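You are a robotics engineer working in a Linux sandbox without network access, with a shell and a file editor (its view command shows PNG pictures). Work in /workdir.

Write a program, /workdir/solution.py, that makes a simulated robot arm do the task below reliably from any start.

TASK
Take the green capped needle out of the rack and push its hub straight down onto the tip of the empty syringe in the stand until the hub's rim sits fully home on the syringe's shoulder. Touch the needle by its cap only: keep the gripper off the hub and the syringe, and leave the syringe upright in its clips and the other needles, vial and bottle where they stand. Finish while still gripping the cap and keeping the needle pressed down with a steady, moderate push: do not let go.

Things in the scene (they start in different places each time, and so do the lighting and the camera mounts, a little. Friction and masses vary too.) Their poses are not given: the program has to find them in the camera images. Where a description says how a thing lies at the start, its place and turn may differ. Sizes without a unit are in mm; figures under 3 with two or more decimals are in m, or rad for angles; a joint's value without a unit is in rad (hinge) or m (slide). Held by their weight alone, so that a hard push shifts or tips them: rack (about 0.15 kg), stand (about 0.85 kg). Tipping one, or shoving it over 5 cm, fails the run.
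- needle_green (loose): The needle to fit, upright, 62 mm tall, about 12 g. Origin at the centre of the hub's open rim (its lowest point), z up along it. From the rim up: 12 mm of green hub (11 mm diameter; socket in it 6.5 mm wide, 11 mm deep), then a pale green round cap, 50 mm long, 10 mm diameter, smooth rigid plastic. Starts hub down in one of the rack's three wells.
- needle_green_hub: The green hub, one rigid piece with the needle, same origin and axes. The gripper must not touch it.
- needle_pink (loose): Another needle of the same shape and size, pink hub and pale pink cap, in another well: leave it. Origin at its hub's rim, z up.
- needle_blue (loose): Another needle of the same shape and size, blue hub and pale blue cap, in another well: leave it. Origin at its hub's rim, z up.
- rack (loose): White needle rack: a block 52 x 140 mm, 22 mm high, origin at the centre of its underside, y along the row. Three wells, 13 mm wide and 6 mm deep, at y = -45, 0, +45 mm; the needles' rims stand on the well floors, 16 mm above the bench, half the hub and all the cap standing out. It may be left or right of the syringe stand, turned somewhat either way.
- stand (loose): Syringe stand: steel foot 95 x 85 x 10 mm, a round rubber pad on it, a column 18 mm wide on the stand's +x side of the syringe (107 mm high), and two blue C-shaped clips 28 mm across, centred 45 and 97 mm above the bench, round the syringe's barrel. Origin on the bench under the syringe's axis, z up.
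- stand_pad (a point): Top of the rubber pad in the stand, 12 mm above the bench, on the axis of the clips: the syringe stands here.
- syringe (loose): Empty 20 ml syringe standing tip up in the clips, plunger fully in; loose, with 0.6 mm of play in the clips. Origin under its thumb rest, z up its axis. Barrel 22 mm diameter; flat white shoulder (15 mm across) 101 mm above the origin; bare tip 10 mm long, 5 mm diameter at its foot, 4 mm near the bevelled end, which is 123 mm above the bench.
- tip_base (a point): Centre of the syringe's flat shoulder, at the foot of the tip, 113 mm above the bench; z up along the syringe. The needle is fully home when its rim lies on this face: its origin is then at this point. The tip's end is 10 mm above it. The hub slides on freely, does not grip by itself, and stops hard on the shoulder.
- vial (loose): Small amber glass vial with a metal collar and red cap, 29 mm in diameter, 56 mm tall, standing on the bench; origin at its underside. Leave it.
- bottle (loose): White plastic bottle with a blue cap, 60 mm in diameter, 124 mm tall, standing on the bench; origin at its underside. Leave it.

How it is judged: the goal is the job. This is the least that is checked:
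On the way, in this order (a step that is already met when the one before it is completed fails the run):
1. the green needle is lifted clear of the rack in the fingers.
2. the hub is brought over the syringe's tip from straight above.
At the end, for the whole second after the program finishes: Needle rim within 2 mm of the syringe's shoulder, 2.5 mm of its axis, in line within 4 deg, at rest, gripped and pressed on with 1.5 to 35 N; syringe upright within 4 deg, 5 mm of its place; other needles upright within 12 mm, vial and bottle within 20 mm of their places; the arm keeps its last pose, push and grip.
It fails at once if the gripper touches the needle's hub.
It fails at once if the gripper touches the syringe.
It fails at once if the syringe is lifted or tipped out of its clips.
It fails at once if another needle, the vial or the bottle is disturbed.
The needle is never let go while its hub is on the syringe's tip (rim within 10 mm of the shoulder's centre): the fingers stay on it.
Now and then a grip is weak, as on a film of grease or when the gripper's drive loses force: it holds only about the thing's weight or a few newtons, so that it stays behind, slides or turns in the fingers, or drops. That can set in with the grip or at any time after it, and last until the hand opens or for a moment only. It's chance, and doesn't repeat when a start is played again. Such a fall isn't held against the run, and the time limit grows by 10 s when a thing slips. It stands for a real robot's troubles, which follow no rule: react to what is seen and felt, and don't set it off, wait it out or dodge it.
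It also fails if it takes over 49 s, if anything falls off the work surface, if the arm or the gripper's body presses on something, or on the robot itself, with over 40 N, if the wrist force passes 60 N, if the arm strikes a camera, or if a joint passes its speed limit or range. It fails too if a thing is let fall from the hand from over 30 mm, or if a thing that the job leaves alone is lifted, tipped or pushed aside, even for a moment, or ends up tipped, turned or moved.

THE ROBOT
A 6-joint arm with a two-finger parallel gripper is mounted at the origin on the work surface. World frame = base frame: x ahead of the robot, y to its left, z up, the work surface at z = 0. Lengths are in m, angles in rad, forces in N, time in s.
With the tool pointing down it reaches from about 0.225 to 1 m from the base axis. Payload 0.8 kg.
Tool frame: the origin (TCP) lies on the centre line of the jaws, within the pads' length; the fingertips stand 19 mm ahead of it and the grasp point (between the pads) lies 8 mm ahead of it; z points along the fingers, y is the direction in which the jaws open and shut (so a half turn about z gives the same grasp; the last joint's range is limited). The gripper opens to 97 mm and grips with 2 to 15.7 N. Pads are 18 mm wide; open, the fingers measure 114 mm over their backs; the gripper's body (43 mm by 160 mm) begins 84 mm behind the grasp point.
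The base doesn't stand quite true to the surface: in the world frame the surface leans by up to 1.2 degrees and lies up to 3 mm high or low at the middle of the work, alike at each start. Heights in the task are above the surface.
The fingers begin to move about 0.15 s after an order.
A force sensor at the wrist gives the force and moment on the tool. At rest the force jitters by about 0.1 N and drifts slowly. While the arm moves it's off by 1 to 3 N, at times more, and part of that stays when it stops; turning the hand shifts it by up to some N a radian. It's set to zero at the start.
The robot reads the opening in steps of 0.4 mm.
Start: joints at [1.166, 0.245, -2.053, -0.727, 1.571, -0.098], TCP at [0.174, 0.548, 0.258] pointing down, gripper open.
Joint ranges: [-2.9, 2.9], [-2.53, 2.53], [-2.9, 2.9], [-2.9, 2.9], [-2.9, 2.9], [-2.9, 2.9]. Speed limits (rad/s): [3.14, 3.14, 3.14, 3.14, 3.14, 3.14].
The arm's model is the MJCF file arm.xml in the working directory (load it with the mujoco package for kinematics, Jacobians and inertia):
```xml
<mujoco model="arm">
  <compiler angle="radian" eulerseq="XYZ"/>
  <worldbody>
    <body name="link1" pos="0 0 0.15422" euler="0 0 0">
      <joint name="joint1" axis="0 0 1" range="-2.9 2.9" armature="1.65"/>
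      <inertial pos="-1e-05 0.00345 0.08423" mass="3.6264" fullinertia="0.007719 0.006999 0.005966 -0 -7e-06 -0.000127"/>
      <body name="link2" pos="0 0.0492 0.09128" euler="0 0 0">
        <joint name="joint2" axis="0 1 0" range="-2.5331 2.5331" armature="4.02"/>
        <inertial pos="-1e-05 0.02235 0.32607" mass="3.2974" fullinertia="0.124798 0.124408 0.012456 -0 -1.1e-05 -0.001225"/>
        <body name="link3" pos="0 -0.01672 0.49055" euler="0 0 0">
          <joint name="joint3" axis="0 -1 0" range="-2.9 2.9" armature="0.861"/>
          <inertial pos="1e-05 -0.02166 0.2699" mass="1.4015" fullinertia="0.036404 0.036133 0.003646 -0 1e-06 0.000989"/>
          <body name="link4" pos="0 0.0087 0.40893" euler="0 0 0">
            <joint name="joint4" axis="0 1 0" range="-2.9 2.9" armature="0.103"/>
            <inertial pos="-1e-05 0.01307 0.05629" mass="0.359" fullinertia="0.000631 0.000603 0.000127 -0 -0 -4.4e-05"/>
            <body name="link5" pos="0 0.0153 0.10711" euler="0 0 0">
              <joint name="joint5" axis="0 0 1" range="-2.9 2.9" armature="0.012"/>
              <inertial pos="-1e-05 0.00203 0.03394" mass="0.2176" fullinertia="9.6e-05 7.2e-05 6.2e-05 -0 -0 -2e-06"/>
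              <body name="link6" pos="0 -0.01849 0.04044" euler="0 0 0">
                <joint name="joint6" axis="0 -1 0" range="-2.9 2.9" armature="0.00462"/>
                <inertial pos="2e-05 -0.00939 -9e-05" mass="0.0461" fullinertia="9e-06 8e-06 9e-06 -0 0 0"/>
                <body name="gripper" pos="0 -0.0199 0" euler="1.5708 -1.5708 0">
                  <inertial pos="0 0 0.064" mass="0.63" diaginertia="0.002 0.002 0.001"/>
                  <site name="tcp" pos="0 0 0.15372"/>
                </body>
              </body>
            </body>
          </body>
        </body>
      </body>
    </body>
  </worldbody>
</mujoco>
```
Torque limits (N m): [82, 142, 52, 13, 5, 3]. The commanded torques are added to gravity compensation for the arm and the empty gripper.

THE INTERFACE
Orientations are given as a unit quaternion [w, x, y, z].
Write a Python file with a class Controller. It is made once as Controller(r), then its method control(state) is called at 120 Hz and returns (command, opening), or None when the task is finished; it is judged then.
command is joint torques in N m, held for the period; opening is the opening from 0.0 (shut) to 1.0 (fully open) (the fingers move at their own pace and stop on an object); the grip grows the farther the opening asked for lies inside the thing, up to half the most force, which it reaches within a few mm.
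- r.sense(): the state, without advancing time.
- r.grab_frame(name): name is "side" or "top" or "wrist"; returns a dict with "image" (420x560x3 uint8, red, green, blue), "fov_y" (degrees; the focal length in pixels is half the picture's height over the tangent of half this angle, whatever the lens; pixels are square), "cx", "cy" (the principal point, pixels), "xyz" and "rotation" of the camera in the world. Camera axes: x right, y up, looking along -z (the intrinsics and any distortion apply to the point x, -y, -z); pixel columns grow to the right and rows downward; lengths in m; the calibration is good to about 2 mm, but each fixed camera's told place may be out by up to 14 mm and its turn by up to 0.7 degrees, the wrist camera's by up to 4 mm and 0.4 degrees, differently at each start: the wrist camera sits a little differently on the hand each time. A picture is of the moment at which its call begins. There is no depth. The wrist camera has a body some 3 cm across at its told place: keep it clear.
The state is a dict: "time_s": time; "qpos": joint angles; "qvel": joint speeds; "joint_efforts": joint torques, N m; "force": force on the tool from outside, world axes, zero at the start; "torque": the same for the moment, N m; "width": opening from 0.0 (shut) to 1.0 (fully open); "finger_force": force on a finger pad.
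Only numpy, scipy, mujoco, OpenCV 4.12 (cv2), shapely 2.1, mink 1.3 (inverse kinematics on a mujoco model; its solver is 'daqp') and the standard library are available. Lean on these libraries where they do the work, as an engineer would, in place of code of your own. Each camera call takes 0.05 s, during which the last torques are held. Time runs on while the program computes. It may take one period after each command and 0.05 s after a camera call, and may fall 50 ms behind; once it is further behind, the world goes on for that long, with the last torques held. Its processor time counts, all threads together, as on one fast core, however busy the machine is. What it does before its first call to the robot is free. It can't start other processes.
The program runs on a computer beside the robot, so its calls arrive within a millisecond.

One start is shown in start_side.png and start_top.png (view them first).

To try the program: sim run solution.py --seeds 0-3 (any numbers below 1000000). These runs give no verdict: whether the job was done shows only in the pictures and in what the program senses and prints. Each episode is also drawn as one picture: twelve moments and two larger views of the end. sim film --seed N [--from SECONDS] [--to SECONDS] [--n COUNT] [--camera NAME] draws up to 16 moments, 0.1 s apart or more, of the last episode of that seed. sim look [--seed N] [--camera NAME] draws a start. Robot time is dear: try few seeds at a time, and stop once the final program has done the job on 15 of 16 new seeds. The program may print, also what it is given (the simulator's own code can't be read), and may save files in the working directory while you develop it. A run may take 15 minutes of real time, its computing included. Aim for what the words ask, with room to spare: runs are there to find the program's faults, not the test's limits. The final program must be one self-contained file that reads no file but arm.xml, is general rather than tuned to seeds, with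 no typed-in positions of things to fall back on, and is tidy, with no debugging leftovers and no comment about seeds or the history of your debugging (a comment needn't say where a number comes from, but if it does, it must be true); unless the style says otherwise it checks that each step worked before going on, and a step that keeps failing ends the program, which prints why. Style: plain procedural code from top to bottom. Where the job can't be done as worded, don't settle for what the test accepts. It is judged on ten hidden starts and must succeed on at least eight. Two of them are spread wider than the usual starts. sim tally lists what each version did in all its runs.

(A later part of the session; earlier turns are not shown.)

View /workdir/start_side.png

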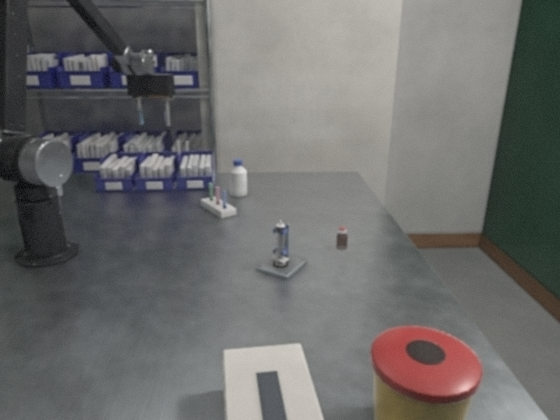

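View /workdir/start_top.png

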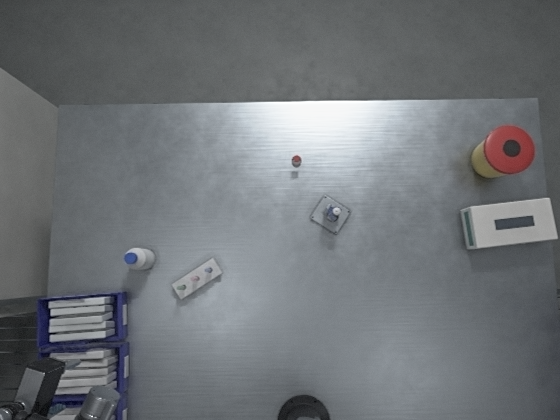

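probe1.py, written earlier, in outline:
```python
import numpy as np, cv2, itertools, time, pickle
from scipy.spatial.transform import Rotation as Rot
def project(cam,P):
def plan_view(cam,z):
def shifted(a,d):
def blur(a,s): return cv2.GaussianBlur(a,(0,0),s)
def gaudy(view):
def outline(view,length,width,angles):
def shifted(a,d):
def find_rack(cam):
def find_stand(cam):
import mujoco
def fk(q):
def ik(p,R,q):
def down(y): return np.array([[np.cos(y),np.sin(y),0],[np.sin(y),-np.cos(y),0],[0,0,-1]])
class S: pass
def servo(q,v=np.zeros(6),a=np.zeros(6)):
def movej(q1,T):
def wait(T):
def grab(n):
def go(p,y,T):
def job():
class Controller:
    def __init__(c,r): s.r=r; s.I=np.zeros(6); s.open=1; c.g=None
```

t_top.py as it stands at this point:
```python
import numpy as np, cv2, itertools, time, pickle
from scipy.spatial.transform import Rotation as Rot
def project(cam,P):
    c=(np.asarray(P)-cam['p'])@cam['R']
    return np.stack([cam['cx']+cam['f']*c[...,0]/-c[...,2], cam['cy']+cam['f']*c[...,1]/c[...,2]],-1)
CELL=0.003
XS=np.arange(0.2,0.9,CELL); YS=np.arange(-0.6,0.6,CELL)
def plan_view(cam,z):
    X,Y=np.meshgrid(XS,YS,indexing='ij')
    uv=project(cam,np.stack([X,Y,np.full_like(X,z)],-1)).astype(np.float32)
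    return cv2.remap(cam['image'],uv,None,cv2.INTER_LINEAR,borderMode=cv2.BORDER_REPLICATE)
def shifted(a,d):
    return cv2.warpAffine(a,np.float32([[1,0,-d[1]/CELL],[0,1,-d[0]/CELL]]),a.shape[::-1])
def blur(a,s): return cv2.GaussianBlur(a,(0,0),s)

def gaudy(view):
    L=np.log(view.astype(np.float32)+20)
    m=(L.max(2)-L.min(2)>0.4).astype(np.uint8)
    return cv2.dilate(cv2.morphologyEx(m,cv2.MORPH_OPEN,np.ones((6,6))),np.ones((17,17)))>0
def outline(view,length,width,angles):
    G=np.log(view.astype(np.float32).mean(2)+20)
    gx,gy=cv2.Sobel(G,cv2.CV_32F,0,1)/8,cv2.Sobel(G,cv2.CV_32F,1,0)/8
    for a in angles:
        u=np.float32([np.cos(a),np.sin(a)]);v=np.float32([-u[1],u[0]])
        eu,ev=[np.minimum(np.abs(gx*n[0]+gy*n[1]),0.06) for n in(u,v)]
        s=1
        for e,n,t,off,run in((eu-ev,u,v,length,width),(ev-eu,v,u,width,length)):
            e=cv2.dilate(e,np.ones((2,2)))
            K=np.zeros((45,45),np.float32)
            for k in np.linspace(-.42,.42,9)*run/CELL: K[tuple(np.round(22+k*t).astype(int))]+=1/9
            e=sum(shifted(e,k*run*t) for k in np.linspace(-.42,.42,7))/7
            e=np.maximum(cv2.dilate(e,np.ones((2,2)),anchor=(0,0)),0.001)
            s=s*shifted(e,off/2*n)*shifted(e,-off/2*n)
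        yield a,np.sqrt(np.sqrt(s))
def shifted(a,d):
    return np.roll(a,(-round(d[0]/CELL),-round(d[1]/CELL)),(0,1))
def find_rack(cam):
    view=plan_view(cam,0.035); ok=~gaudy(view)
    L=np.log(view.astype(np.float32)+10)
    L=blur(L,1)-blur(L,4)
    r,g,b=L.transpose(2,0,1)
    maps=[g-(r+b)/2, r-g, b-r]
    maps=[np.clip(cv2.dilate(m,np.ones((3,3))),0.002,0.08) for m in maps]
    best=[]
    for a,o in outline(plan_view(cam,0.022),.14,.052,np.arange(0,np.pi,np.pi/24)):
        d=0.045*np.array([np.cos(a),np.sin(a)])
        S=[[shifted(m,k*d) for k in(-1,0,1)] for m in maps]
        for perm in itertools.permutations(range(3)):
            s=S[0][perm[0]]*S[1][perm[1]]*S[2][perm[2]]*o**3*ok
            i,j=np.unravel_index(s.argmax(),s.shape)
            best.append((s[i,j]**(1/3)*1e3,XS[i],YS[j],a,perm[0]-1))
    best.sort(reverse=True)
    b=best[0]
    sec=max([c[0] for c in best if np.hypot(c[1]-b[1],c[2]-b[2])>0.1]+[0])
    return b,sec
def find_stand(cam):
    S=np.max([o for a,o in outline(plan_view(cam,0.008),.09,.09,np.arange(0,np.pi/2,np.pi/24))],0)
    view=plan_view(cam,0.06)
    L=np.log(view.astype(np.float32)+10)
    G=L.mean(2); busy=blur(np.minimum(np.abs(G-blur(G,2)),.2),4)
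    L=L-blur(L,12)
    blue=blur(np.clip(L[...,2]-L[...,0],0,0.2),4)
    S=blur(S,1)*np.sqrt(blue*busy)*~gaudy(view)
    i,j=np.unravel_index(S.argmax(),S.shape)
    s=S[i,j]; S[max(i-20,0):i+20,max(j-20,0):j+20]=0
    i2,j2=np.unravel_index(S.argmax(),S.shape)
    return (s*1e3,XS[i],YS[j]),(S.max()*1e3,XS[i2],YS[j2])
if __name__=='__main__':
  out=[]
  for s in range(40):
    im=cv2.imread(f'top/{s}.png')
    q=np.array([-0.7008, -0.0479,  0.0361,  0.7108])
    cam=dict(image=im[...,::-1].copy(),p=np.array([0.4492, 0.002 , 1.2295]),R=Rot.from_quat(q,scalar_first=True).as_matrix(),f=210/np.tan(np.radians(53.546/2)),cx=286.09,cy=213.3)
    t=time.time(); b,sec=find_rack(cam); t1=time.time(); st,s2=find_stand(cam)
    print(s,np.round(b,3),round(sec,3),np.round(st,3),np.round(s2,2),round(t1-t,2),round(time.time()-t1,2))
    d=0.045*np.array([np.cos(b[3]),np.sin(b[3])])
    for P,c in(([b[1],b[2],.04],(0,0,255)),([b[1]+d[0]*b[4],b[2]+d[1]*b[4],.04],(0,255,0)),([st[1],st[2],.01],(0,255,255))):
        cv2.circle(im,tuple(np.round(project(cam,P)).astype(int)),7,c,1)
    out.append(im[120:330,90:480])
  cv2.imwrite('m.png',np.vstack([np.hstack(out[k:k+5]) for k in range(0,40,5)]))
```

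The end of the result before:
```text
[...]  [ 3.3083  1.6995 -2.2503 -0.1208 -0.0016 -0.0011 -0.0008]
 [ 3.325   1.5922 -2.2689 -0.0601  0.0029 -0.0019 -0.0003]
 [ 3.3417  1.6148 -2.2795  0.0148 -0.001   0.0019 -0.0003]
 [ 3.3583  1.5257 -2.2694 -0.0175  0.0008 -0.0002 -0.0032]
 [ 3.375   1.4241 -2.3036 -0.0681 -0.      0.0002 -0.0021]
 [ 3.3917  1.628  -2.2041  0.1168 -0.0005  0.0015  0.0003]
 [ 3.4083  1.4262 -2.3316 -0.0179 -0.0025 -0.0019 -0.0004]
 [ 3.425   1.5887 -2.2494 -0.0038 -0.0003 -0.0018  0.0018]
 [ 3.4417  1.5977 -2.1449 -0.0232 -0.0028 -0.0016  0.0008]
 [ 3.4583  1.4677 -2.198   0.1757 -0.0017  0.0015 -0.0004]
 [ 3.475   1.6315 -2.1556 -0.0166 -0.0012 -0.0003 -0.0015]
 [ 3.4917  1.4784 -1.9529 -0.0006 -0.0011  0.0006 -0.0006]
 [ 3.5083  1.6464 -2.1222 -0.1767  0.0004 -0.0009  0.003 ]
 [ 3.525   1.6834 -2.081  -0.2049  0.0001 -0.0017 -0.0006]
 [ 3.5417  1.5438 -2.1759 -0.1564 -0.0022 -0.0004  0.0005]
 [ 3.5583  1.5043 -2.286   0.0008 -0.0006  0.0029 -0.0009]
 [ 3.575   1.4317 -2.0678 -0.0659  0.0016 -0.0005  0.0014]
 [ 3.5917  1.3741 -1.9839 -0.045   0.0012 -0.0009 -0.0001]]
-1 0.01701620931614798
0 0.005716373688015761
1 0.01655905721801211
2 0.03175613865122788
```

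```bash
cd /workdir; cat > t_servo.py <<'E'
import numpy as np, mujoco, sys
import probe1 as P
np.set_printoptions(precision=2,suppress=True,linewidth=200)
FC=np.array([4.7,10.3,3.7,.86,.3,.23]); FV=np.array([3.7,6.3,1.8,.27,.18,.18]); DT=1/120
def run(scale,w,zeta,kf,band,ki,seed=0):
    rng=np.random.default_rng(seed)
    m=mujoco.MjModel.from_xml_path('arm.xml'); m.opt.gravity[:]=0; m.opt.timestep=DT/8; m.opt.integrator=3
    m.dof_frictionloss[:]=FC*scale; m.dof_damping[:]=FV*scale; m.dof_solimp[:,:2]=.9999; m.dof_solref[:,0]=.003
    d=mujoco.MjData(m); q=P.ik(np.array([.55,.1,.2]),P.down(0),np.array([0,.4,-1.8,-.8,1.57,0])); d.qpos[:]=q
    I=np.zeros(6); out=[]; M=np.zeros((6,6))
    for p,y,T in (([.6,-.2,.17],1.2,1.2),([.6,-.2,.17],-1.2,1.7),([.602,-.199,.17],-1.2,.3),([.602,-.199,.15],-1.2,1.5),([.6015,-.199,.15],-1.2,.2),([.6015,-.199,.1498],-1.2,.2)):
        q1=P.ik(np.array(p),P.down(y),q); E=[];V=[]
        for t in np.arange(0,T+.4,DT):
            u=min(t/T,1); r=q+(q1-q)*(10*u**3-15*u**4+6*u**5); v=(q1-q)*30*u*u*(1-u)**2/T; a=(q1-q)*60*u*(1-u)*(1-2*u)/T**2
            qq=d.qpos+rng.normal(0,7e-6,6); vv=d.qvel+rng.normal(0,.0018,6)
            P.d.qpos[:]=qq; P.d.qvel[:]=v; mujoco.mj_forward(P.m,P.d); mujoco.mj_fullM(P.m,P.d,M)
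            e=r-qq; Md=np.diag(M)
            drive=np.clip(v/0.004+e/(band*FC/(Md*w*w)),-1,1)
            I+=FC*ki*DT*np.clip(e/(band*FC/(Md*w*w)),-1,1); I=np.clip(I,-.6*FC,.6*FC)
            tau=M@(a+w*w*e+2*zeta*w*(v-vv))+P.d.qfrc_bias+FV*v+kf*FC*drive+I
            d.qfrc_applied[:]=tau; 
            E.append(np.linalg.norm(P.fk(r)[0]-P.fk(d.qpos)[0])*1e3); V.append(np.abs(d.qvel).max())
            for _ in range(8): mujoco.mj_step(m,d)
        out+=[max(E),E[-30],max(V[-25:])*10]; q=q1
    return np.array(out)
for pr in ((40,.8,.8,.3,3),(45,.8,.8,.15,3),(45,.8,.7,.2,6),(50,.8,.8,.2,3)):
    print(pr)
    for sc in (.7,1,1.3): print(' ',run(sc,*pr))
E
python t_servo.py
```

```text
(40, 0.8, 0.8, 0.3, 3)
  [0.14 0.08 0.07 0.07 0.01 0.   0.45 0.12 0.07 0.37 0.12 0.02 0.45 0.19 0.04 0.13 0.1  0.06]
  [0.2  0.1  0.01 0.1  0.1  0.   0.53 0.13 0.02 0.25 0.13 0.01 0.36 0.23 0.02 0.14 0.14 0.01]
  [0.47 0.13 0.   0.13 0.13 0.   0.67 0.16 0.01 0.22 0.2  0.   0.28 0.27 0.03 0.16 0.16 0.  ]
(45, 0.8, 0.8, 0.15, 3)
  [0.08 0.03 0.04 0.03 0.01 0.   0.44 0.04 0.04 0.22 0.03 0.02 0.29 0.06 0.03 0.11 0.04 0.04]
  [0.14 0.05 0.   0.05 0.04 0.   0.58 0.05 0.02 0.3  0.04 0.01 0.39 0.07 0.02 0.19 0.06 0.04]
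  [0.36 0.07 0.   0.07 0.07 0.   0.67 0.08 0.02 0.23 0.1  0.   0.35 0.23 0.04 0.17 0.17 0.03]
(45, 0.8, 0.7, 0.2, 6)
  [0.07 0.02 0.01 0.02 0.01 0.   0.44 0.05 0.05 0.16 0.01 0.04 0.31 0.03 0.03 0.13 0.02 0.05]
  [0.17 0.06 0.   0.06 0.06 0.   0.57 0.06 0.   0.18 0.05 0.   0.26 0.07 0.01 0.17 0.05 0.01]
  [0.36 0.09 0.   0.09 0.09 0.   0.49 0.05 0.   0.14 0.13 0.   0.31 0.1  0.   0.19 0.11 0.  ]
(50, 0.8, 0.8, 0.2, 3)
  [0.08 0.04 0.04 0.03 0.02 0.   0.4  0.05 0.04 0.21 0.03 0.02 0.27 0.07 0.03 0.09 0.04 0.04]
  [0.12 0.04 0.   0.04 0.04 0.   0.45 0.07 0.02 0.1  0.04 0.01 0.35 0.08 0.02 0.2  0.08 0.02]
  [0.3  0.07 0.   0.07 0.07 0.   0.53 0.08 0.01 0.21 0.1  0.   0.35 0.2  0.03 0.17 0.16 0.04]
```

```bash
cd /workdir; cat > vis.py <<'E'
import numpy as np, cv2
from scipy.spatial.transform import Rotation
from scipy.optimize import least_squares
from scipy.ndimage import gaussian_filter1d
UP=np.array([0,0,1.])
def blur(a,s): return cv2.GaussianBlur(a,(0,0),s)
def unit(v): return v/np.linalg.norm(v,axis=-1,keepdims=True)
def pose(v,mount):
    return v['p']+v['R']@mount[:3], v['R']@Rotation.from_rotvec(mount[3:6]).as_matrix()
def project(v,P,mount):
    p,R=pose(v,mount); c=(P-p)@R
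    xy=np.stack([-c[...,0]/c[...,2],c[...,1]/c[...,2]],-1)
    xy=xy*(1+mount[6]*(xy**2).sum(-1,keepdims=True))
    return xy*v['f']+[v['cx'],v['cy']]
def onplane(v,uv,P,n,mount):
    p,R=pose(v,mount); xy=(uv-[v['cx'],v['cy']])/v['f']
    xy=xy/(1+mount[6]*(xy**2).sum(-1,keepdims=True))
    d=np.c_[xy[:,0],-xy[:,1],-np.ones(len(xy))]@R.T
    return p+d*((P-p)@n/(d@n))[:,None]
def sample(v,P,mount):
    return cv2.remap(v['image'].astype(np.float32),project(v,P,mount).astype(np.float32),None,cv2.INTER_LINEAR,borderMode=cv2.BORDER_REPLICATE)
def green(c): return c[...,1]-(c[...,0]+c[...,2])/2-np.maximum(c[...,2]-c[...,1],0)
def patch(v,c,half,cell,mount):
    g=np.arange(-half,half+cell/2,cell); X,Y=np.meshgrid(g,g,indexing='ij')
    P=c+np.stack([X,Y,0*X],-1); return sample(v,P,mount),P
def ringk(r0,r1,n):
    g=np.arange(-n,n+1); r=np.hypot(*np.meshgrid(g,g)); K=((r>=r0)&(r<r1)).astype(np.float32); return K/K.sum()
def spot_syringe(v,c,reach,mount):
    cell=.0005; im,P=patch(v,c,reach+.018,cell,mount)
    L=np.log(im+15); blue=np.clip(L[...,2]-L[...,0]-np.median(L[...,2]-L[...,0])-.15,0,.3)/.3
    around=cv2.filter2D(blue,-1,ringk(22,32,32)); inside=cv2.filter2D(blue,-1,ringk(0,20,32))
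    G=L[...,0]; gx,gy=cv2.Sobel(G,cv2.CV_32F,0,1)/8,cv2.Sobel(G,cv2.CV_32F,1,0)/8
    n=np.hypot(gx,gy)+.02; g=np.arange(-32,33); X,Y=np.meshgrid(g,g,indexing='ij'); r=np.hypot(X,Y)+1e-6; K=ringk(20,23.5,32)
    edge=-(cv2.filter2D(gx/n,-1,K*X/r)+cv2.filter2D(gy/n,-1,K*Y/r))
    S=(np.maximum(edge,0)*np.clip(around-2*inside,0,.25)*4)[36:-36,36:-36]
    i=np.unravel_index(S.argmax(),S.shape); return P[36:-36,36:-36][i],S[i]
def spot_cap(v,c,reach,mount):
    cell=.0005; im,P=patch(v,c,reach+.01,cell,mount)
    g=green(im)/(im[...,1]+30); g=np.clip((g-np.median(g)-.04)/.06,0,1)
    away=unit((c-v['p'])[:2]); k=np.arange(-16,17); X,Y=np.meshgrid(k,k,indexing='ij')
    K=ringk(10.5,15,16)*(X*away[0]+Y*away[1]>0); K=ringk(0,9,16)-K/K.sum()
    S=cv2.filter2D(g,-1,K)[20:-20,20:-20]
    i=np.unravel_index(S.argmax(),S.shape); return P[20:-20,20:-20][i],S[i]
def rim(v,c,axis,radius,mount,feature,facing=0,arc=np.pi,search=.0015,least=3):
    u=c-v['p']; u=unit(u-axis*(u@axis)); w=np.cross(axis,u)
    a=facing+np.linspace(-arc,arc,int(arc*14),endpoint=False)
    d=np.outer(np.cos(a),u)+np.outer(np.sin(a),w); r=radius+np.arange(-search,search,.0001)
    f=feature(sample(v,c+d[:,None]*r[None,:,None],mount))
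    g=-gaussian_filter1d(f,2.5,axis=1,order=1,mode='nearest')*10
    k=g.argmax(1); best=g.max(1); ok=(k>1)&(k<len(r)-2)&(best>least)
    return project(v,c+d[ok]*r[k[ok],None],mount)
def miss(v,uv,c,axis,radius,mount):
    return np.linalg.norm(onplane(v,uv,c,axis,mount)-c,axis=1)-radius
E
cat > t_vis.py <<'E'
import pickle,time
from vis import *
np.set_printoptions(precision=2,suppress=True,linewidth=200)
FR,L=pickle.load(open('d/p1.pkl','rb')); M=np.zeros(7)
obs=[]; out=[]
for i in range(1,11):
    v=FR[i]; t=time.time()
    if i<6:
        c,s=spot_syringe(v,np.array([.56,-.111,.11]),.03,M); uv=rim(v,c,UP,.0108,M,lambda c:c[...,0],least=15); obs.append((v,uv,0,c))
    else:
        c,s=spot_cap(v,np.array([.596,.215,.078]),.025,M); uv=rim(v,c,UP,.0048,M,green,arc=1.7,least=10); obs.append((v,uv,1,c))
    print(c*1e3,s,len(uv),time.time()-t)
    x,y=np.round(project(v,c,M)).astype(int)
    im=cv2.resize(v['image'][y-35:y+35,x-35:x+35,::-1],None,fx=5,fy=5,interpolation=cv2.INTER_CUBIC)
    for p in uv: cv2.circle(im,tuple(np.round((p-[x-35,y-35]+.5)*5-.5).astype(int)),1,(0,0,255),-1)
    out.append(im)
cv2.imwrite('m.png',np.vstack([np.hstack(out[:5]),np.hstack(out[5:])]))
x0=np.r_[np.zeros(7),obs[0][3],.0108,obs[-1][3],.0048]
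for k1 in (1e-5,.1):
  sig=np.r_[[.0025]*3,[.004]*3,k1,1,1,.005,.0005,1,1,.005,.0003]
  def res(x): return np.concatenate([miss(v,uv,x[7+4*k:10+4*k],UP,x[10+4*k],x[:7])/.0003 for v,uv,k,_ in obs]+[(x-x0)/sig])
  t=time.time(); r=least_squares(res,x0,loss='soft_l1',x_scale=sig.clip(0,.1)); x=r.x; print(x*1e3,time.time()-t,r.cost)
  print(np.sqrt(np.diag(np.linalg.inv(r.jac.T@r.jac)))*1e3)
  for v,uv,k,_ in obs:
    r=least_squares(lambda d:miss(v,uv,x[7+4*k:10+4*k]+[d[0],d[1],0],UP,x[10+4*k]+d[2],x[:7])/.0002,np.zeros(3),loss='cauchy'); print(r.x*1e3,np.median(np.abs(r.fun))*.2)
E
python t_vis.py
```

View /workdir/m.png

```text
[ 540.  -116.5  110. ] 0.6113668 42 0.05522322654724121
[ 540. -117.  110.] 0.57778996 43 0.048249006271362305
[ 543.5 -119.5  110. ] 0.47595343 41 0.03780531883239746
[ 543.  -113.5  110. ] 0.61629033 43 0.034577369689941406
[ 540.  -116.5  110. ] 0.60987234 43 0.038056135177612305
[578.5 214.   78. ] 0.9850981 0 0.008933782577514648
[577.5 214.   78. ] 0.9860322 3 0.008796453475952148
[579.5 206.5  78. ] 0.99430436 0 0.01568317413330078
[584.5 215.5  78. ] 0.99829286 0 0.009384632110595703
[577.5 213.5  78. ] 0.9792152 0 0.009559392929077148
[  -2.26    2.36    0.54    3.6    -6.54   -1.33   -0.    543.32 -116.57  109.79   10.7   579.78  212.88   78.02    4.8 ] 0.16918087005615234 55.438096872002596
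[0.48 1.41 2.33 3.35 1.65 4.29 0.01 0.19 0.11 2.83 0.11 2.3  1.87 5.   0.3 ]
[-0.04 -0.04  0.05] 0.10807982063646207
[-0.01  0.03  0.01] 0.12180956207008889
[ 0.02 -0.07 -0.04] 0.1191702519830213
[-0.05 -0.03  0.03] 0.09332641703028131
[ 0.01  0.14 -0.06] 0.14149582711565217
[0. 0. 0.] nan
[4640.52 4792.59 6671.04] 0.012836483817224575
[0. 0. 0.] nan
[0. 0. 0.] nan
[0. 0. 0.] nan
[  -2.29    1.93    0.26    4.27   -6.54   -1.33  -63.12  543.36 -116.57  110.67   10.66  579.52  213.13   78.02    4.8 ] 0.17943716049194336 54.84175556287808
[ 0.48  1.48  2.3   3.47  1.65  4.29 59.46  0.2   0.11  2.93  0.12  2.3   1.88  5.    0.3 ]
[-0.05 -0.04  0.04] 0.1083996385804059
[-0.01  0.02  0.03] 0.11383266215088049
[ 0.02 -0.08 -0.01] 0.09732124706299597
[-0.06 -0.02  0.  ] 0.09412673490057609
[ 0.01  0.14 -0.06] 0.1404097943011103
[0. 0. 0.] nan
[4536.13 4689.16 6524.12] 0.012855446139603544
[0. 0. 0.] nan
[0. 0. 0.] nan
[0. 0. 0.] nan
numpy/_core/fromnumeric.py:3860: RuntimeWarning: Mean of empty slice.
  return _methods._mean(a, axis=axis, dtype=dtype,
numpy/_core/_methods.py:144: RuntimeWarning: invalid value encountered in scalar divide
  ret = ret.dtype.type(ret / rcount)
```

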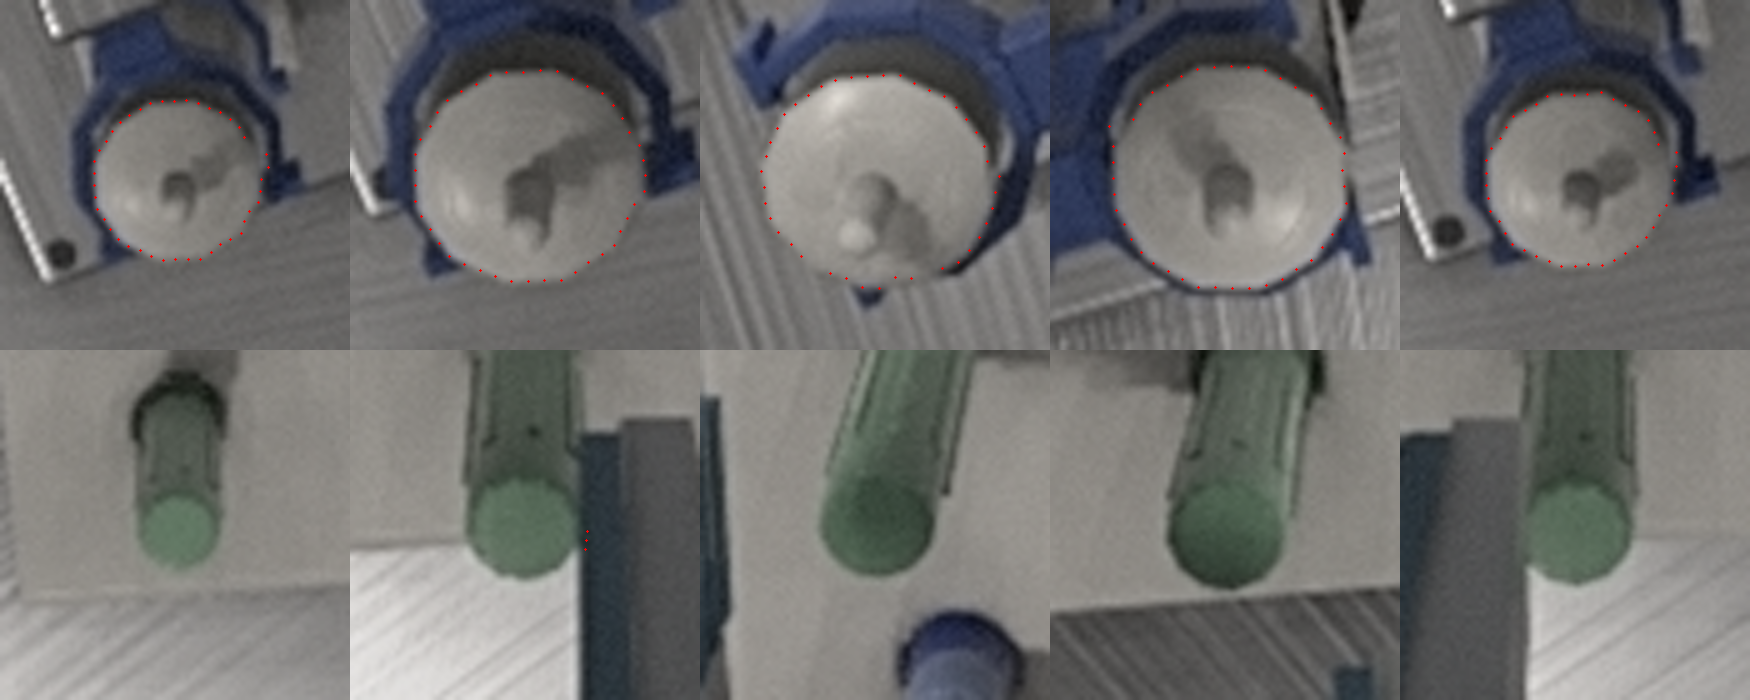

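```bash
cd /workdir; python - <<'E'
s=open('vis.py').read()
a=s.index('def rim'); b=s.index('def miss')
s=s[:a]+'''def slope(f,s): return -gaussian_filter1d(f,s,axis=1,order=1,mode='nearest')*10
def white_edge(c): return slope(c[...,0],2.5)/15
def green_edge(c): return slope(green(c),5)/3
def green_edge2(c): return np.maximum(slope(green(c),5)/3,0)*(1+np.linalg.norm(slope(c,2.5),axis=-1)/40)**.5
def rim(v,c,axis,radius,mount,feature,facing=0,arc=np.pi,search=.0015):
    u=c-v['p']; u=unit(u-axis*(u@axis)); w=np.cross(axis,u)
    a=facing+np.linspace(-arc,arc,int(arc*14),endpoint=False)
    d=np.outer(np.cos(a),u)+np.outer(np.sin(a),w); r=radius+np.arange(-search-.001,search+.001,.0001)
    g=feature(sample(v,c+d[:,None]*r[None,:,None],mount))[:,10:-10]; r=r[10:-10]
    k=g.argmax(1); best=g.max(1); ok=(k>0)&(k<len(r)-1)&(best>1)
    return project(v,c+d[ok]*r[k[ok],None],mount)
'''+s[b:]
open('vis.py','w').write(s)
E
sed -i 's/lambda c:c\[...,0\],least=15/white_edge/; s/green,arc=1.7,least=10/green_edge,arc=1.7/' t_vis.py; python t_vis.py | tail -24;  sed -i 's/green_edge,/green_edge2,/' t_vis.py; python t_vis.py | tail -24
```

View /workdir/m.png

```text
[  -2.43    2.21   -0.3     4.49   -7.18   -1.39   -0.    543.37 -116.57  109.45   10.67  582.47  211.43   82.52    4.58] 0.08228611946105957 73.1046157000883
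[0.43 1.29 2.22 3.21 1.44 4.32 0.01 0.18 0.11 2.57 0.1  0.16 0.09 2.53 0.07]
[-0.05 -0.07  0.05] 0.10726448150174922
[-0.02  0.03  0.02] 0.10493152362913652
[ 0.02 -0.05 -0.05] 0.11864416769900506
[-0.05 -0.01  0.03] 0.09099141868468275
[-0.    0.13 -0.06] 0.1384692932110132
[-0.07  0.11 -0.09] 0.08817013124804568
[ 0.15 -0.06  0.12] 0.08107748849952787
[-0.05 -0.03  0.01] 0.04996389790159171
[-0.01  0.06 -0.01] 0.07460716114025996
[-0.08  0.06 -0.16] 0.051896979926210556
[  -2.45    2.03   -0.44    4.81   -7.2    -1.4   -22.97  543.39 -116.57  109.78   10.66  582.48  211.43   82.85    4.57] 0.21442270278930664 72.99571703431569
[ 0.43  1.35  2.26  3.3   1.45  4.33 49.48  0.18  0.11  2.68  0.11  0.16  0.09  2.64  0.08]
[-0.05 -0.07  0.05] 0.10727982324774432
[-0.01  0.02  0.02] 0.10849823162391391
[ 0.02 -0.05 -0.04] 0.1124548437177828
[-0.06 -0.01  0.02] 0.09086803760854738
[-0.    0.13 -0.06] 0.1377792353358942
[-0.07  0.11 -0.09] 0.0880455862751336
[ 0.16 -0.05  0.11] 0.08163775460715353
[-0.06 -0.04  0.01] 0.04911357750999202
[-0.02  0.06 -0.02] 0.07403704203283804
[-0.08  0.06 -0.16] 0.05174156559449583
[  -2.32    2.31   -0.24    4.18   -6.78   -1.31   -0.    543.35 -116.58  109.38   10.68  582.52  211.38   82.44    4.72] 0.18839716911315918 67.80983747098438
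[0.42 1.27 2.2  3.14 1.42 4.28 0.01 0.18 0.1  2.56 0.1  0.16 0.09 2.52 0.07]
[-0.05 -0.05  0.05] 0.10778332791461752
[-0.02  0.01  0.02] 0.10599771126620224
[ 0.03 -0.05 -0.05] 0.1185270010742156
[-0.06 -0.01  0.03] 0.09120261760104525
[-0.    0.14 -0.06] 0.13832502601778682
[ 0.07 -0.04  0.04] 0.059033108269566925
[ 0.1  -0.07  0.14] 0.050853435467147594
[-0.03 -0.01 -0.02] 0.038966547339483286
[ 0.03  0.02 -0.04] 0.03462486531067427
[-0.07  0.03 -0.11] 0.05309737512702948
[  -2.36    1.94   -0.53    4.83   -6.82   -1.34  -47.86  543.39 -116.57  110.06   10.65  582.54  211.38   83.12    4.71] 0.23159241676330566 67.33094863230365
[ 0.42  1.34  2.28  3.27  1.43  4.29 49.68  0.18  0.11  2.68  0.11  0.16  0.09  2.65  0.07]
[-0.06 -0.06  0.05] 0.10783096647411923
[-0.01  0.    0.03] 0.113290501367584
[ 0.03 -0.06 -0.03] 0.1060697295907978
[-0.07 -0.    0.01] 0.09093248811060245
[ 0.    0.14 -0.07] 0.13781932551191078
[ 0.08 -0.04  0.04] 0.05888967522363602
[ 0.11 -0.07  0.14] 0.04937672202230854
[-0.04 -0.02 -0.01] 0.03538417367230078
[ 0.02  0.04 -0.04] 0.03495258804901962
[-0.05  0.03 -0.11] 0.054461112492488854
```

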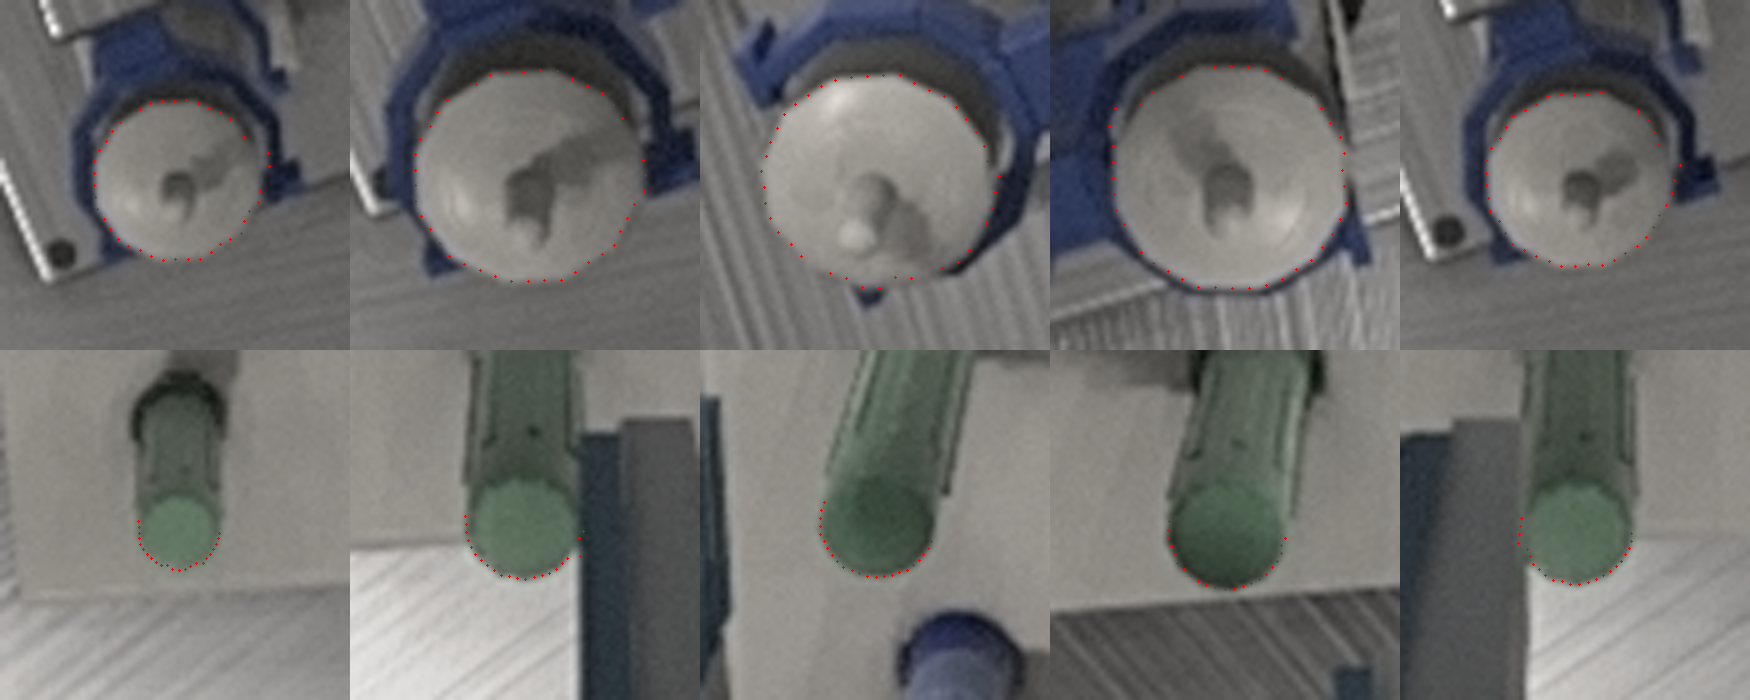

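```bash
cd /workdir; cat > head.py <<'E'
"""Fit the green capped needle onto the syringe in the stand."""
import itertools
from types import SimpleNamespace

import cv2
import mink
import mujoco
import numpy as np
from scipy.interpolate import CubicSpline
from scipy.ndimage import gaussian_filter1d
from scipy.optimize import least_squares
from scipy.spatial.transform import Rotation

DT = 1 / 120
UP = np.array([0.0, 0.0, 1.0])

FINGERTIP = 0.019
NEEDLE_LENGTH = 0.062
CAP_RADIUS = 0.0047
HUB_RADIUS = 0.0055
CAP_TOP_HEIGHT = 0.078
BARREL_RADIUS = 0.0107
BARREL_TOP_HEIGHT = 0.110
OVERLAP = 0.030

DRY_FRICTION = np.array([4.7, 10.3, 3.7, 0.86, 0.3, 0.23])
VISCOUS_FRICTION = np.array([3.7, 6.3, 1.8, 0.27, 0.18, 0.18])
BANDWIDTH = 45.0
JOINT_SPEED = 2.4

model = mujoco.MjModel.from_xml_path("arm.xml")
model.opt.gravity[:] = 0
data = mujoco.MjData(model)
ik_configuration = mink.Configuration(model)
ik_task = mink.FrameTask("tcp", "site", position_cost=1.0, orientation_cost=0.3)
ik_limits = [mink.ConfigurationLimit(model)]

arm = SimpleNamespace()
scene = SimpleNamespace()


class Failure(Exception):
    """A step could not be done; the message says why."""


def unit(v):
    return v / np.linalg.norm(v, axis=-1, keepdims=True)


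def heading(angle):
    return np.array([np.cos(angle), np.sin(angle), 0.0])


def bearing(point):
    return np.arctan2(point[1], point[0])


def now():
    return arm.state["time_s"]


def tool_pose(q):
    data.qpos[:] = q
    mujoco.mj_kinematics(model, data)
    return data.site_xpos[0].copy(), data.site_xmat[0].reshape(3, 3).copy()


def tool_rotation(yaw, pitch=0.0):
    return Rotation.from_euler("ZXY", [yaw, np.pi, pitch]).as_matrix()


def solve_ik(pose, q):
    ik_task.set_target(mink.SE3.from_rotation_and_translation(mink.SO3.from_matrix(tool_rotation(*pose[3:])), pose[:3]))
    ik_configuration.update(q)
    for _ in range(20):
        step = mink.solve_ik(ik_configuration, [ik_task], 1.0, "daqp", damping=1e-7, limits=ik_limits)
        ik_configuration.integrate_inplace(step, 1.0)
        if np.abs(step).max() < 1e-3:
            break
    if np.abs(ik_task.compute_error(ik_configuration)).max() > 1e-3:
        raise Failure(f"the pose {np.round(pose, 3)} is out of reach")
    return ik_configuration.q


def servo(q, speed=np.zeros(6), acceleration=np.zeros(6)):
    data.qpos[:], data.qvel[:] = arm.state["qpos"], speed
    mujoco.mj_forward(model, data)
    inertia = np.zeros((6, 6))
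    mujoco.mj_fullM(model, data, inertia)
    error = q - arm.state["qpos"]
    lag = error * np.diag(inertia) * BANDWIDTH**2 / (0.2 * DRY_FRICTION)
    arm.trim = np.clip(arm.trim + 5 * DT * np.clip(lag, -1, 1), -0.6, 0.6)
    friction = DRY_FRICTION * (0.75 * np.clip(speed / 0.004 + lag, -1, 1) + arm.trim) + VISCOUS_FRICTION * speed
    feedback = BANDWIDTH**2 * error + 1.6 * BANDWIDTH * (speed - arm.state["qvel"])
    arm.q = q
    arm.state = yield inertia @ (acceleration + feedback) + data.qfrc_bias + friction, arm.opening
    arm.forces = arm.forces[-23:] + [arm.state["force"]]


def wait(seconds):
    end = now() + seconds
    while now() < end:
        yield from servo(arm.q)


def move(position, yaw=None, pitch=None, speed=0.6, stop=None):
    start = arm.pose
    goal = np.r_[position, start[3] if yaw is None else yaw, start[4] if pitch is None else pitch]
    length = np.linalg.norm(goal[:3] - start[:3])
    knots = np.linspace(0, 1, 4 + int(length / 0.15 + abs(goal[3:] - start[3:]).sum() / 0.7))
    joints = [arm.q]
    for s in knots[1:]:
        joints.append(solve_ik(start + s * (goal - start), joints[-1]))
    path = CubicSpline(knots, joints)
    turn = np.abs(path(np.linspace(0, 1, 20), 1)).max()
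    cruise = max(length / speed, turn / JOINT_SPEED)
    ramp = np.clip(np.sqrt(max(length, turn / 6)), 0.1, 0.45) if speed > 0.05 else 0.1
    cruise = max(cruise, ramp)
    t = 0.0
    while t < cruise + ramp:
        t += DT
        s, ds, dds = (ramped(t, ramp) - ramped(t - cruise, ramp)) / cruise
        arm.pose = start + s * (goal - start)
        yield from servo(path(s), path(s, 1) * ds, path(s, 1) * dds + path(s, 2) * ds**2)
        if stop and stop():
            return True
    return False


def ramped(t, ramp):
    u = np.clip(t / ramp, 0, 1)
    return np.array([ramp * (u**3 - u**4 / 2) + max(t - ramp, 0), 3 * u**2 - 2 * u**3, 6 * u * (1 - u) / ramp])


def force(samples=4):
    return np.mean(arm.forces[-samples:], axis=0)


def look(name="wrist", settle=0.12):
    yield from wait(settle)
    tool = tool_pose(arm.state["qpos"])
    frame = arm.robot.grab_frame(name)
    return SimpleNamespace(
        image=frame["image"].astype(np.float32),
        focal=frame["image"].shape[0] / 2 / np.tan(np.radians(frame["fov_y"]) / 2),
        centre=np.array([frame["cx"], frame["cy"]]),
        position=np.array(frame["xyz"]),
        rotation=Rotation.from_quat(frame["rotation"], scalar_first=True).as_matrix(),
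        on_wrist=name == "wrist",
        tool=tool,
    )


def camera_pose(view, mount=None):
    if not view.on_wrist:
        return view.position, view.rotation
    mount = scene.mount if mount is None else mount
    return view.position + view.rotation @ mount[:3], view.rotation @ cv2.Rodrigues(mount[3:6])[0]


def project(view, points):
    position, rotation = camera_pose(view)
    c = (points - position) @ rotation
    return view.centre + view.focal * c[..., :2] * [-1, 1] / c[..., 2:]


def onto_plane(view, pixels, point, normal, mount=None):
    position, rotation = camera_pose(view, mount)
    rays = np.c_[(pixels - view.centre) * [1, -1] / view.focal, -np.ones(len(pixels))] @ rotation.T
    return position + rays * ((point - position) @ normal / (rays @ normal))[:, None]


def colours_at(view, points):
    pixels = project(view, points).astype(np.float32)
    return cv2.remap(view.image, pixels, None, cv2.INTER_LINEAR, borderMode=cv2.BORDER_REPLICATE)


def level_grid(centre, half_x, half_y, cell):
    x, y = np.meshgrid(np.arange(-half_x, half_x, cell), np.arange(-half_y, half_y, cell), indexing="ij")
    return centre + np.dstack([x, y, 0 * x])


def blur(image, sigma):
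    return cv2.GaussianBlur(image, (0, 0), sigma)


def gradient(image):
    return cv2.Sobel(image, cv2.CV_32F, 0, 1) / 8, cv2.Sobel(image, cv2.CV_32F, 1, 0) / 8


def peak(score):
    return np.unravel_index(score.argmax(), score.shape)


def greenness(c):
    return c[..., 1] - (c[..., 0] + c[..., 2]) / 2 - np.maximum(c[..., 2] - c[..., 1], 0)


PLAN_CELL = 0.003
PLAN = level_grid(np.array([0.56, 0.0, 0.0]), 0.36, 0.6, PLAN_CELL)


def shifted(image, offset):
    return np.roll(image, (-round(offset[0] / PLAN_CELL), -round(offset[1] / PLAN_CELL)), (0, 1))


def away_from_bright_colours(plan):
    levels = np.log(plan + 20)
    coloured = (levels.max(2) - levels.min(2) > 0.4).astype(np.uint8)
    return cv2.dilate(cv2.morphologyEx(coloured, cv2.MORPH_OPEN, np.ones((6, 6))), np.ones((17, 17))) == 0


def rectangle_scores(plan, length, width, angles):
    gx, gy = gradient(np.log(plan.mean(2) + 20))
    for angle in angles:
        u, v = np.float32(heading(angle)), np.float32(heading(angle + np.pi / 2))
        across_u, across_v = (np.minimum(np.abs(gx * n[0] + gy * n[1]), 0.06) for n in (u, v))
        score = 1
        for edge, normal, gap, along in ((across_u - across_v, u, length, v * width), (across_v - across_u, v, width, u * length)):
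            edge = cv2.dilate(edge, np.ones((2, 2)))
            side = sum(shifted(edge, k * along) for k in np.linspace(-0.42, 0.42, 7)) / 7
            side = np.maximum(cv2.dilate(side, np.ones((2, 2)), anchor=(0, 0)), 0.001)
            score = score * shifted(side, normal * gap / 2) * shifted(side, -normal * gap / 2)
        yield angle, np.sqrt(np.sqrt(score))


def find_rack(view):
    plan = colours_at(view, PLAN + 0.035 * UP)
    allowed = away_from_bright_colours(plan)
    levels = np.log(plan + 10)
    r, g, b = cv2.split(blur(levels, 1) - blur(levels, 4))
    dots = [np.clip(cv2.dilate(m, np.ones((3, 3))), 0.002, 0.08) for m in (g - (r + b) / 2, r - g, b - r)]
    best = (0.0,)
    for angle, outline in rectangle_scores(colours_at(view, PLAN + 0.022 * UP), 0.14, 0.052, np.arange(24) * np.pi / 24):
        pitch = 0.045 * heading(angle)
        outline = outline * outline * outline * allowed
        green, pink, blue = ({k: shifted(m, k * pitch) for k in (-1, 0, 1)} for m in dots)
        for i, j, k in itertools.permutations((-1, 0, 1)):
            score = green[i] * pink[j] * blue[k] * outline
            cell = peak(score)
            if score[cell] > best[0]:
                best = (score[cell], PLAN[cell] + i * pitch, angle, PLAN[cell])
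    return best[1:]


def find_stand(view):
    foot = colours_at(view, PLAN + 0.008 * UP)
    outline = np.max([s for _, s in rectangle_scores(foot, 0.09, 0.09, np.arange(12) * np.pi / 24)], axis=0)
    plan = colours_at(view, PLAN + 0.06 * UP)
    levels = np.log(plan + 10)
    grey, blue = levels.mean(2), levels[..., 2] - levels[..., 0]
    busy = blur(np.minimum(np.abs(grey - blur(grey, 2)), 0.2), 4)
    clips = blur(np.clip(blue - blur(blue, 12), 0, 0.2), 4)
    blue_around = cv2.blur(np.float32(blue - np.median(blue) > 0.25), (51, 51))
    score = blur(outline, 1) * np.sqrt(clips * busy) * away_from_bright_colours(plan) * np.exp(-blue_around / 0.1)
    return PLAN[peak(score)]


SPOT_CELL = 0.0005
SPOT_X, SPOT_Y = np.mgrid[-32:33, -32:33] * SPOT_CELL
SPOT_R = np.hypot(SPOT_X, SPOT_Y) + 1e-9


def ring_mean(image, inner, outer, weight=1.0):
    ring = (SPOT_R >= inner) & (SPOT_R < outer)
    return cv2.filter2D(image, -1, ring * weight / ring.sum())[32:-32, 32:-32]


def spot_barrel(view, guess, reach):
    grid = level_grid(guess, reach + 0.016, reach + 0.016, SPOT_CELL)
    levels = np.log(colours_at(view, grid) + 15)
    blue = levels[..., 2] - levels[..., 0]
    blue = np.clip((blue - np.median(blue) - 0.15) / 0.3, 0, 1)
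    clip = np.clip(4 * ring_mean(blue, 0.011, 0.016) - 8 * ring_mean(blue, 0, 0.01), 0, 1)
    gx, gy = gradient(levels[..., 0])
    size = np.hypot(gx, gy) + 0.02
    edge = -ring_mean(gx / size, 0.01, 0.0117, SPOT_X / SPOT_R) - ring_mean(gy / size, 0.01, 0.0117, SPOT_Y / SPOT_R)
    score = edge * clip
    return grid[32:-32, 32:-32][peak(score)] if score.max() > 0.15 else None


def green_mask(colours):
    green = greenness(colours) / (colours[..., 1] + 30)
    return np.clip((green - np.median(green) - 0.04) / 0.06, 0, 1)


def spot_cap(view, guess, reach):
    grid = level_grid(guess, reach + 0.016, reach + 0.016, SPOT_CELL)
    green = green_mask(colours_at(view, grid))
    away = guess - view.position
    far_side = 2.0 * (SPOT_X * away[0] + SPOT_Y * away[1] > 0)
    score = ring_mean(green, 0, 0.0045) - ring_mean(green, 0.0052, 0.0075, far_side)
    return grid[32:-32, 32:-32][peak(score)] if score.max() > 0.5 else None


def fall(profiles, sigma):
    return -10 * gaussian_filter1d(profiles, sigma, axis=1, order=1, mode="nearest")


def white_edge(profiles):
    return fall(profiles[..., 0], 2.5) / 15


def green_edge(profiles):
    sharpness = np.linalg.norm(fall(profiles, 2.5), axis=-1)
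    return fall(greenness(profiles), 5) / 3 * np.sqrt(1 + sharpness / 40)


def trace_rim(view, centre, axis, radius, edge, facing=0.0, arc=np.pi):
    away = centre - view.position
    away = unit(away - axis * (away @ axis))
    angles = facing + np.linspace(-arc, arc, int(14 * arc))
    spokes = np.outer(np.cos(angles), away) + np.outer(np.sin(angles), np.cross(axis, away))
    radii = radius + np.arange(-25, 26) * 1e-4
    strength = edge(colours_at(view, centre + spokes[:, None] * radii[:, None]))[:, 10:-10]
    best = strength.argmax(1)
    found = (best > 0) & (best < 30) & (strength.max(1) > 1)
    return project(view, centre + spokes[found] * radii[10 + best[found], None])


def rim_errors(view, pixels, centre, axis, radius, mount=None):
    return np.linalg.norm(onto_plane(view, pixels, centre, axis, mount) - centre, axis=1) - radius


def adjust(discs):
    prior = np.r_[np.zeros(6), np.ravel([np.r_[d.first_guess, d.nominal_radius] for d in discs])]
    spread = np.r_[[0.002] * 3, [0.004] * 3, [0.05, 0.05, 0.005, 0.0002] * len(discs)]

    def residuals(x):
        errors = [
            rim_errors(view, pixels, circle[:3], UP, circle[3], x[:6]) / 0.0003
            for disc, circle in zip(discs, x[6:].reshape(-1, 4))
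            for view, pixels in disc.rims
        ]
        return np.concatenate(errors + [(x - prior) / spread])

    start = np.r_[scene.mount, np.ravel([np.r_[d.centre, d.radius] for d in discs])]
    x = least_squares(residuals, start, loss="soft_l1", x_scale=0.002, ftol=1e-4).x
    scene.mount = x[:6]
    for disc, circle in zip(discs, x[6:].reshape(-1, 4)):
        disc.centre, disc.radius = circle[:3], circle[3]


def new_disc(name, guess, radius, spot, edge, arc):
    return SimpleNamespace(name=name, first_guess=guess, centre=guess, nominal_radius=radius, radius=radius, spot=spot, edge=edge, arc=arc, rims=[])


def sight(disc, reach):
    view = yield from look()
    centre = disc.spot(view, disc.centre, reach)
    if centre is None:
        return False
    pixels = trace_rim(view, centre, UP, disc.radius, disc.edge, arc=disc.arc)
    if len(pixels) < 12:
        return False
    if not disc.rims:
        disc.centre = centre
    disc.rims.append((view, pixels))
    adjust([disc] if disc is scene.barrel else [scene.barrel, disc])
    return True

E
cat > job1.py <<'E'
def job():
    view = yield from look("top", settle=DT)
    needle, row, rack = find_rack(view)
    stand = find_stand(view)
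    scene.barrel = barrel = new_disc("syringe", stand + BARREL_TOP_HEIGHT * UP, BARREL_RADIUS, spot_barrel, white_edge, np.pi)
    for height, turn, reach in ((0.13, 1.3, 0.04), (0.06, 0, 0.012), (0.06, -1.3, 0.008)):
        yield from move(barrel.centre + height * UP, bearing(stand) + turn)
        ok = yield from sight(barrel, reach)
        print(round(now(),2), ok, barrel.centre*1e3, barrel.radius*1e3, scene.mount*1e3)
    yaw = row - np.pi / 2
    arm.opening = 0.33
    cap = new_disc("cap", needle + (barrel.centre - stand) * [1, 1, 0] + CAP_TOP_HEIGHT * UP, CAP_RADIUS, spot_cap, green_edge, 1.7)
    for height, turn, reach in ((0.11, -1.2, 0.06), (0.04, 0, 0.012)):
        yield from move(cap.centre + height * UP, yaw + turn)
        ok = yield from sight(cap, reach)
        print(round(now(),2), ok, cap.centre*1e3, cap.radius*1e3, barrel.centre*1e3, scene.mount*1e3)
    grasp = cap.centre + (FINGERTIP - OVERLAP) * UP
    yield from move(grasp, speed=0.15)
    yield from look()
    arm.opening = 0
    yield from wait(0.7)
    yield from look()
    yield from move(grasp + 0.025 * UP, speed=0.15)
    yield from look()
    rim = NEEDLE_LENGTH + FINGERTIP - OVERLAP
    hover = barrel.centre + (0.003 + 0.010 + rim) * UP
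    yield from move(np.r_[grasp[:2], hover[2] + 0.02], speed=0.3)
    yield from look()
    yield from move(hover + 0.02 * UP, speed=0.4)
    yield from look()
    yield from move(hover + 0.005 * UP, speed=0.1)
    yield from look(settle=0.3)
    f0 = force(20)
    print('descend', now(), f0)
    hit = yield from move(hover - 0.016 * UP, speed=0.008, stop=lambda: force()[2] - f0[2] > 4)
    print(hit, now(), (arm.pose[2] - hover[2]) * 1e3, force() - f0)
    yield from look(settle=1.0)
    yield from look('side')
    hit = yield from move(arm.pose[:3] - 0.003 * UP, speed=0.003, stop=lambda: force()[2] - f0[2] > 15)
    print(hit, now(), (arm.pose[2] - hover[2]) * 1e3, force() - f0)
    yield from look(settle=1.0)

E
cat > ctl.py <<'E'

class Controller:
    def __init__(self, r):
        arm.robot = r
        self.steps = None

    def control(self, state):
        try:
            if self.steps is None:
                start(state)
                self.steps = job()
                return next(self.steps)
            return self.steps.send(state)
        except StopIteration:
            return None
        except Failure as reason:
            print(f"Gave up at {now():.1f} s: {reason}")
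            return None

def start(state):
    position, rotation = tool_pose(state["qpos"])
    arm.state, arm.q = state, np.array(state["qpos"])
    arm.pose = np.r_[position, bearing(rotation[:, 0]), 0.0]
    arm.trim, arm.forces, arm.opening = np.zeros(6), [state["force"]], 1.0
    scene.mount = np.zeros(6)
E
cat > tail.py <<'E'

# ---- development logging ----
import pickle, time as _t, os
np.set_printoptions(precision=2, suppress=True, linewidth=200)
_LOG=[]; _FR=[]; _look=look
def look(*a,**k):
    v=yield from _look(*a,**k)
    w=SimpleNamespace(**vars(v)); w.image=v.image.astype(np.uint8); w.t=now(); w.mount=scene.mount.copy(); _FR.append(w); return v
_C=Controller
class Controller(_C):
    def control(self,st):
        try: out=_C.control(self,st)
        except Exception:
            import traceback; traceback.print_exc(); print(traceback.format_exc()); out=None
        if out is None:
            n=len([f for f in os.listdir('d') if f.startswith('run')])
            pickle.dump((_FR,np.array(_LOG),{k:getattr(v,'centre',v) for k,v in vars(scene).items() if isinstance(getattr(v,'centre',v),(np.ndarray,float))}),open(f'd/run{n}.pkl','wb')); print('saved',n)
        else: _LOG.append(np.r_[st['time_s'],tool_pose(st['qpos'])[0],arm.pose[:3],st['force'],st['width'],st['finger_force'],st['qpos'],arm.q,out[0],st['torque']])
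        return out
E
cat head.py job1.py ctl.py tail.py > dev.py
cat > t_top2.py <<'E'
import dev as S, numpy as np, cv2, time, sys, glob, t_top
from types import SimpleNamespace as N
from scipy.spatial.transform import Rotation as Rot
out=[]
for s in range(int(sys.argv[1]),int(sys.argv[1])+40):
    im=cv2.imread(f'top/{s}.png')
    v=N(image=im[...,::-1].astype(np.float32),position=np.array([0.4492, 0.002 , 1.2295]),rotation=Rot.from_quat([-0.7008, -0.0479,  0.0361,  0.7108],scalar_first=True).as_matrix(),focal=210/np.tan(np.radians(53.546/2)),centre=np.array([286.09,213.3]),on_wrist=False)
    n,a,r=S.find_rack(v); st=S.find_stand(v)
    for P,c in((n+[0,0,.04],(0,255,0)),(st,(0,255,255))): cv2.circle(im,tuple(np.round(S.project(v,P)).astype(int)),7,c,1)
    out.append(im[120:330,90:480])
cv2.imwrite('m.png',np.vstack([np.hstack(out[k:k+5]) for k in range(0,40,5)]))
E
python t_top2.py 0; python -c "
import dev as S,numpy as np,time
print(S.tool_rotation(.3))
q=np.array([1.166, 0.245, -2.053, -0.727, 1.571, -0.098]);t=time.time();print(S.solve_ik(np.array([.25,.5,.25,1.2,0]),q),time.time()-t)" && sim run dev.py --seeds 0
```

```text
[[ 0.96  0.3   0.  ]
 [ 0.3  -0.96 -0.  ]
 [ 0.    0.   -1.  ]]
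[ 1.01  0.23 -2.1  -0.76  1.57 -0.19] 0.0017011165618896484
seed 0: ran (19.17 s, 0.27 s of it while the program computed)
  peaks (forces smoothed over 0.04 s; joint_speed as a share of its limit): {'wrist_N': 1.37, 'joint_speed': 0.77}
  printed:
    2.02 True [ 542.45 -119.66  111.23] 10.669403026687847 [ 0.02  0.07 -0.18 -0.61  0.11  0.03]
    3.18 True [ 543.2  -116.94  112.24] 10.58835280053613 [-0.66  2.11  0.04  0.48  0.23 -0.32]
    4.36 True [ 543.21 -116.6   111.58] 10.592868210030323 [-1.38  1.49  0.07  4.42 -2.   -0.62]
    5.53 True [583.34 212.67  79.84] 4.8551897178503385 [ 543.21 -116.6   111.37] [-1.38  1.54 -0.18  4.45 -2.01 -0.62]
    6.82 True [582.46 211.22  83.15] 4.794136589901301 [ 543.21 -116.55  109.6 ] [-1.39  2.06 -0.15  4.66 -2.66 -0.73]
    descend 11.75 [ 1.21 -2.83 -0.03]
    False 14.5333 -16.000000000000014 [-0.02 -0.08  0.33]
    False 16.8167 -19.000000000000018 [-0.02  0.2  -0.09]
    saved 0
seed 0 drawn, picture: /workdir/pics/film_4_0.png
1 run
```

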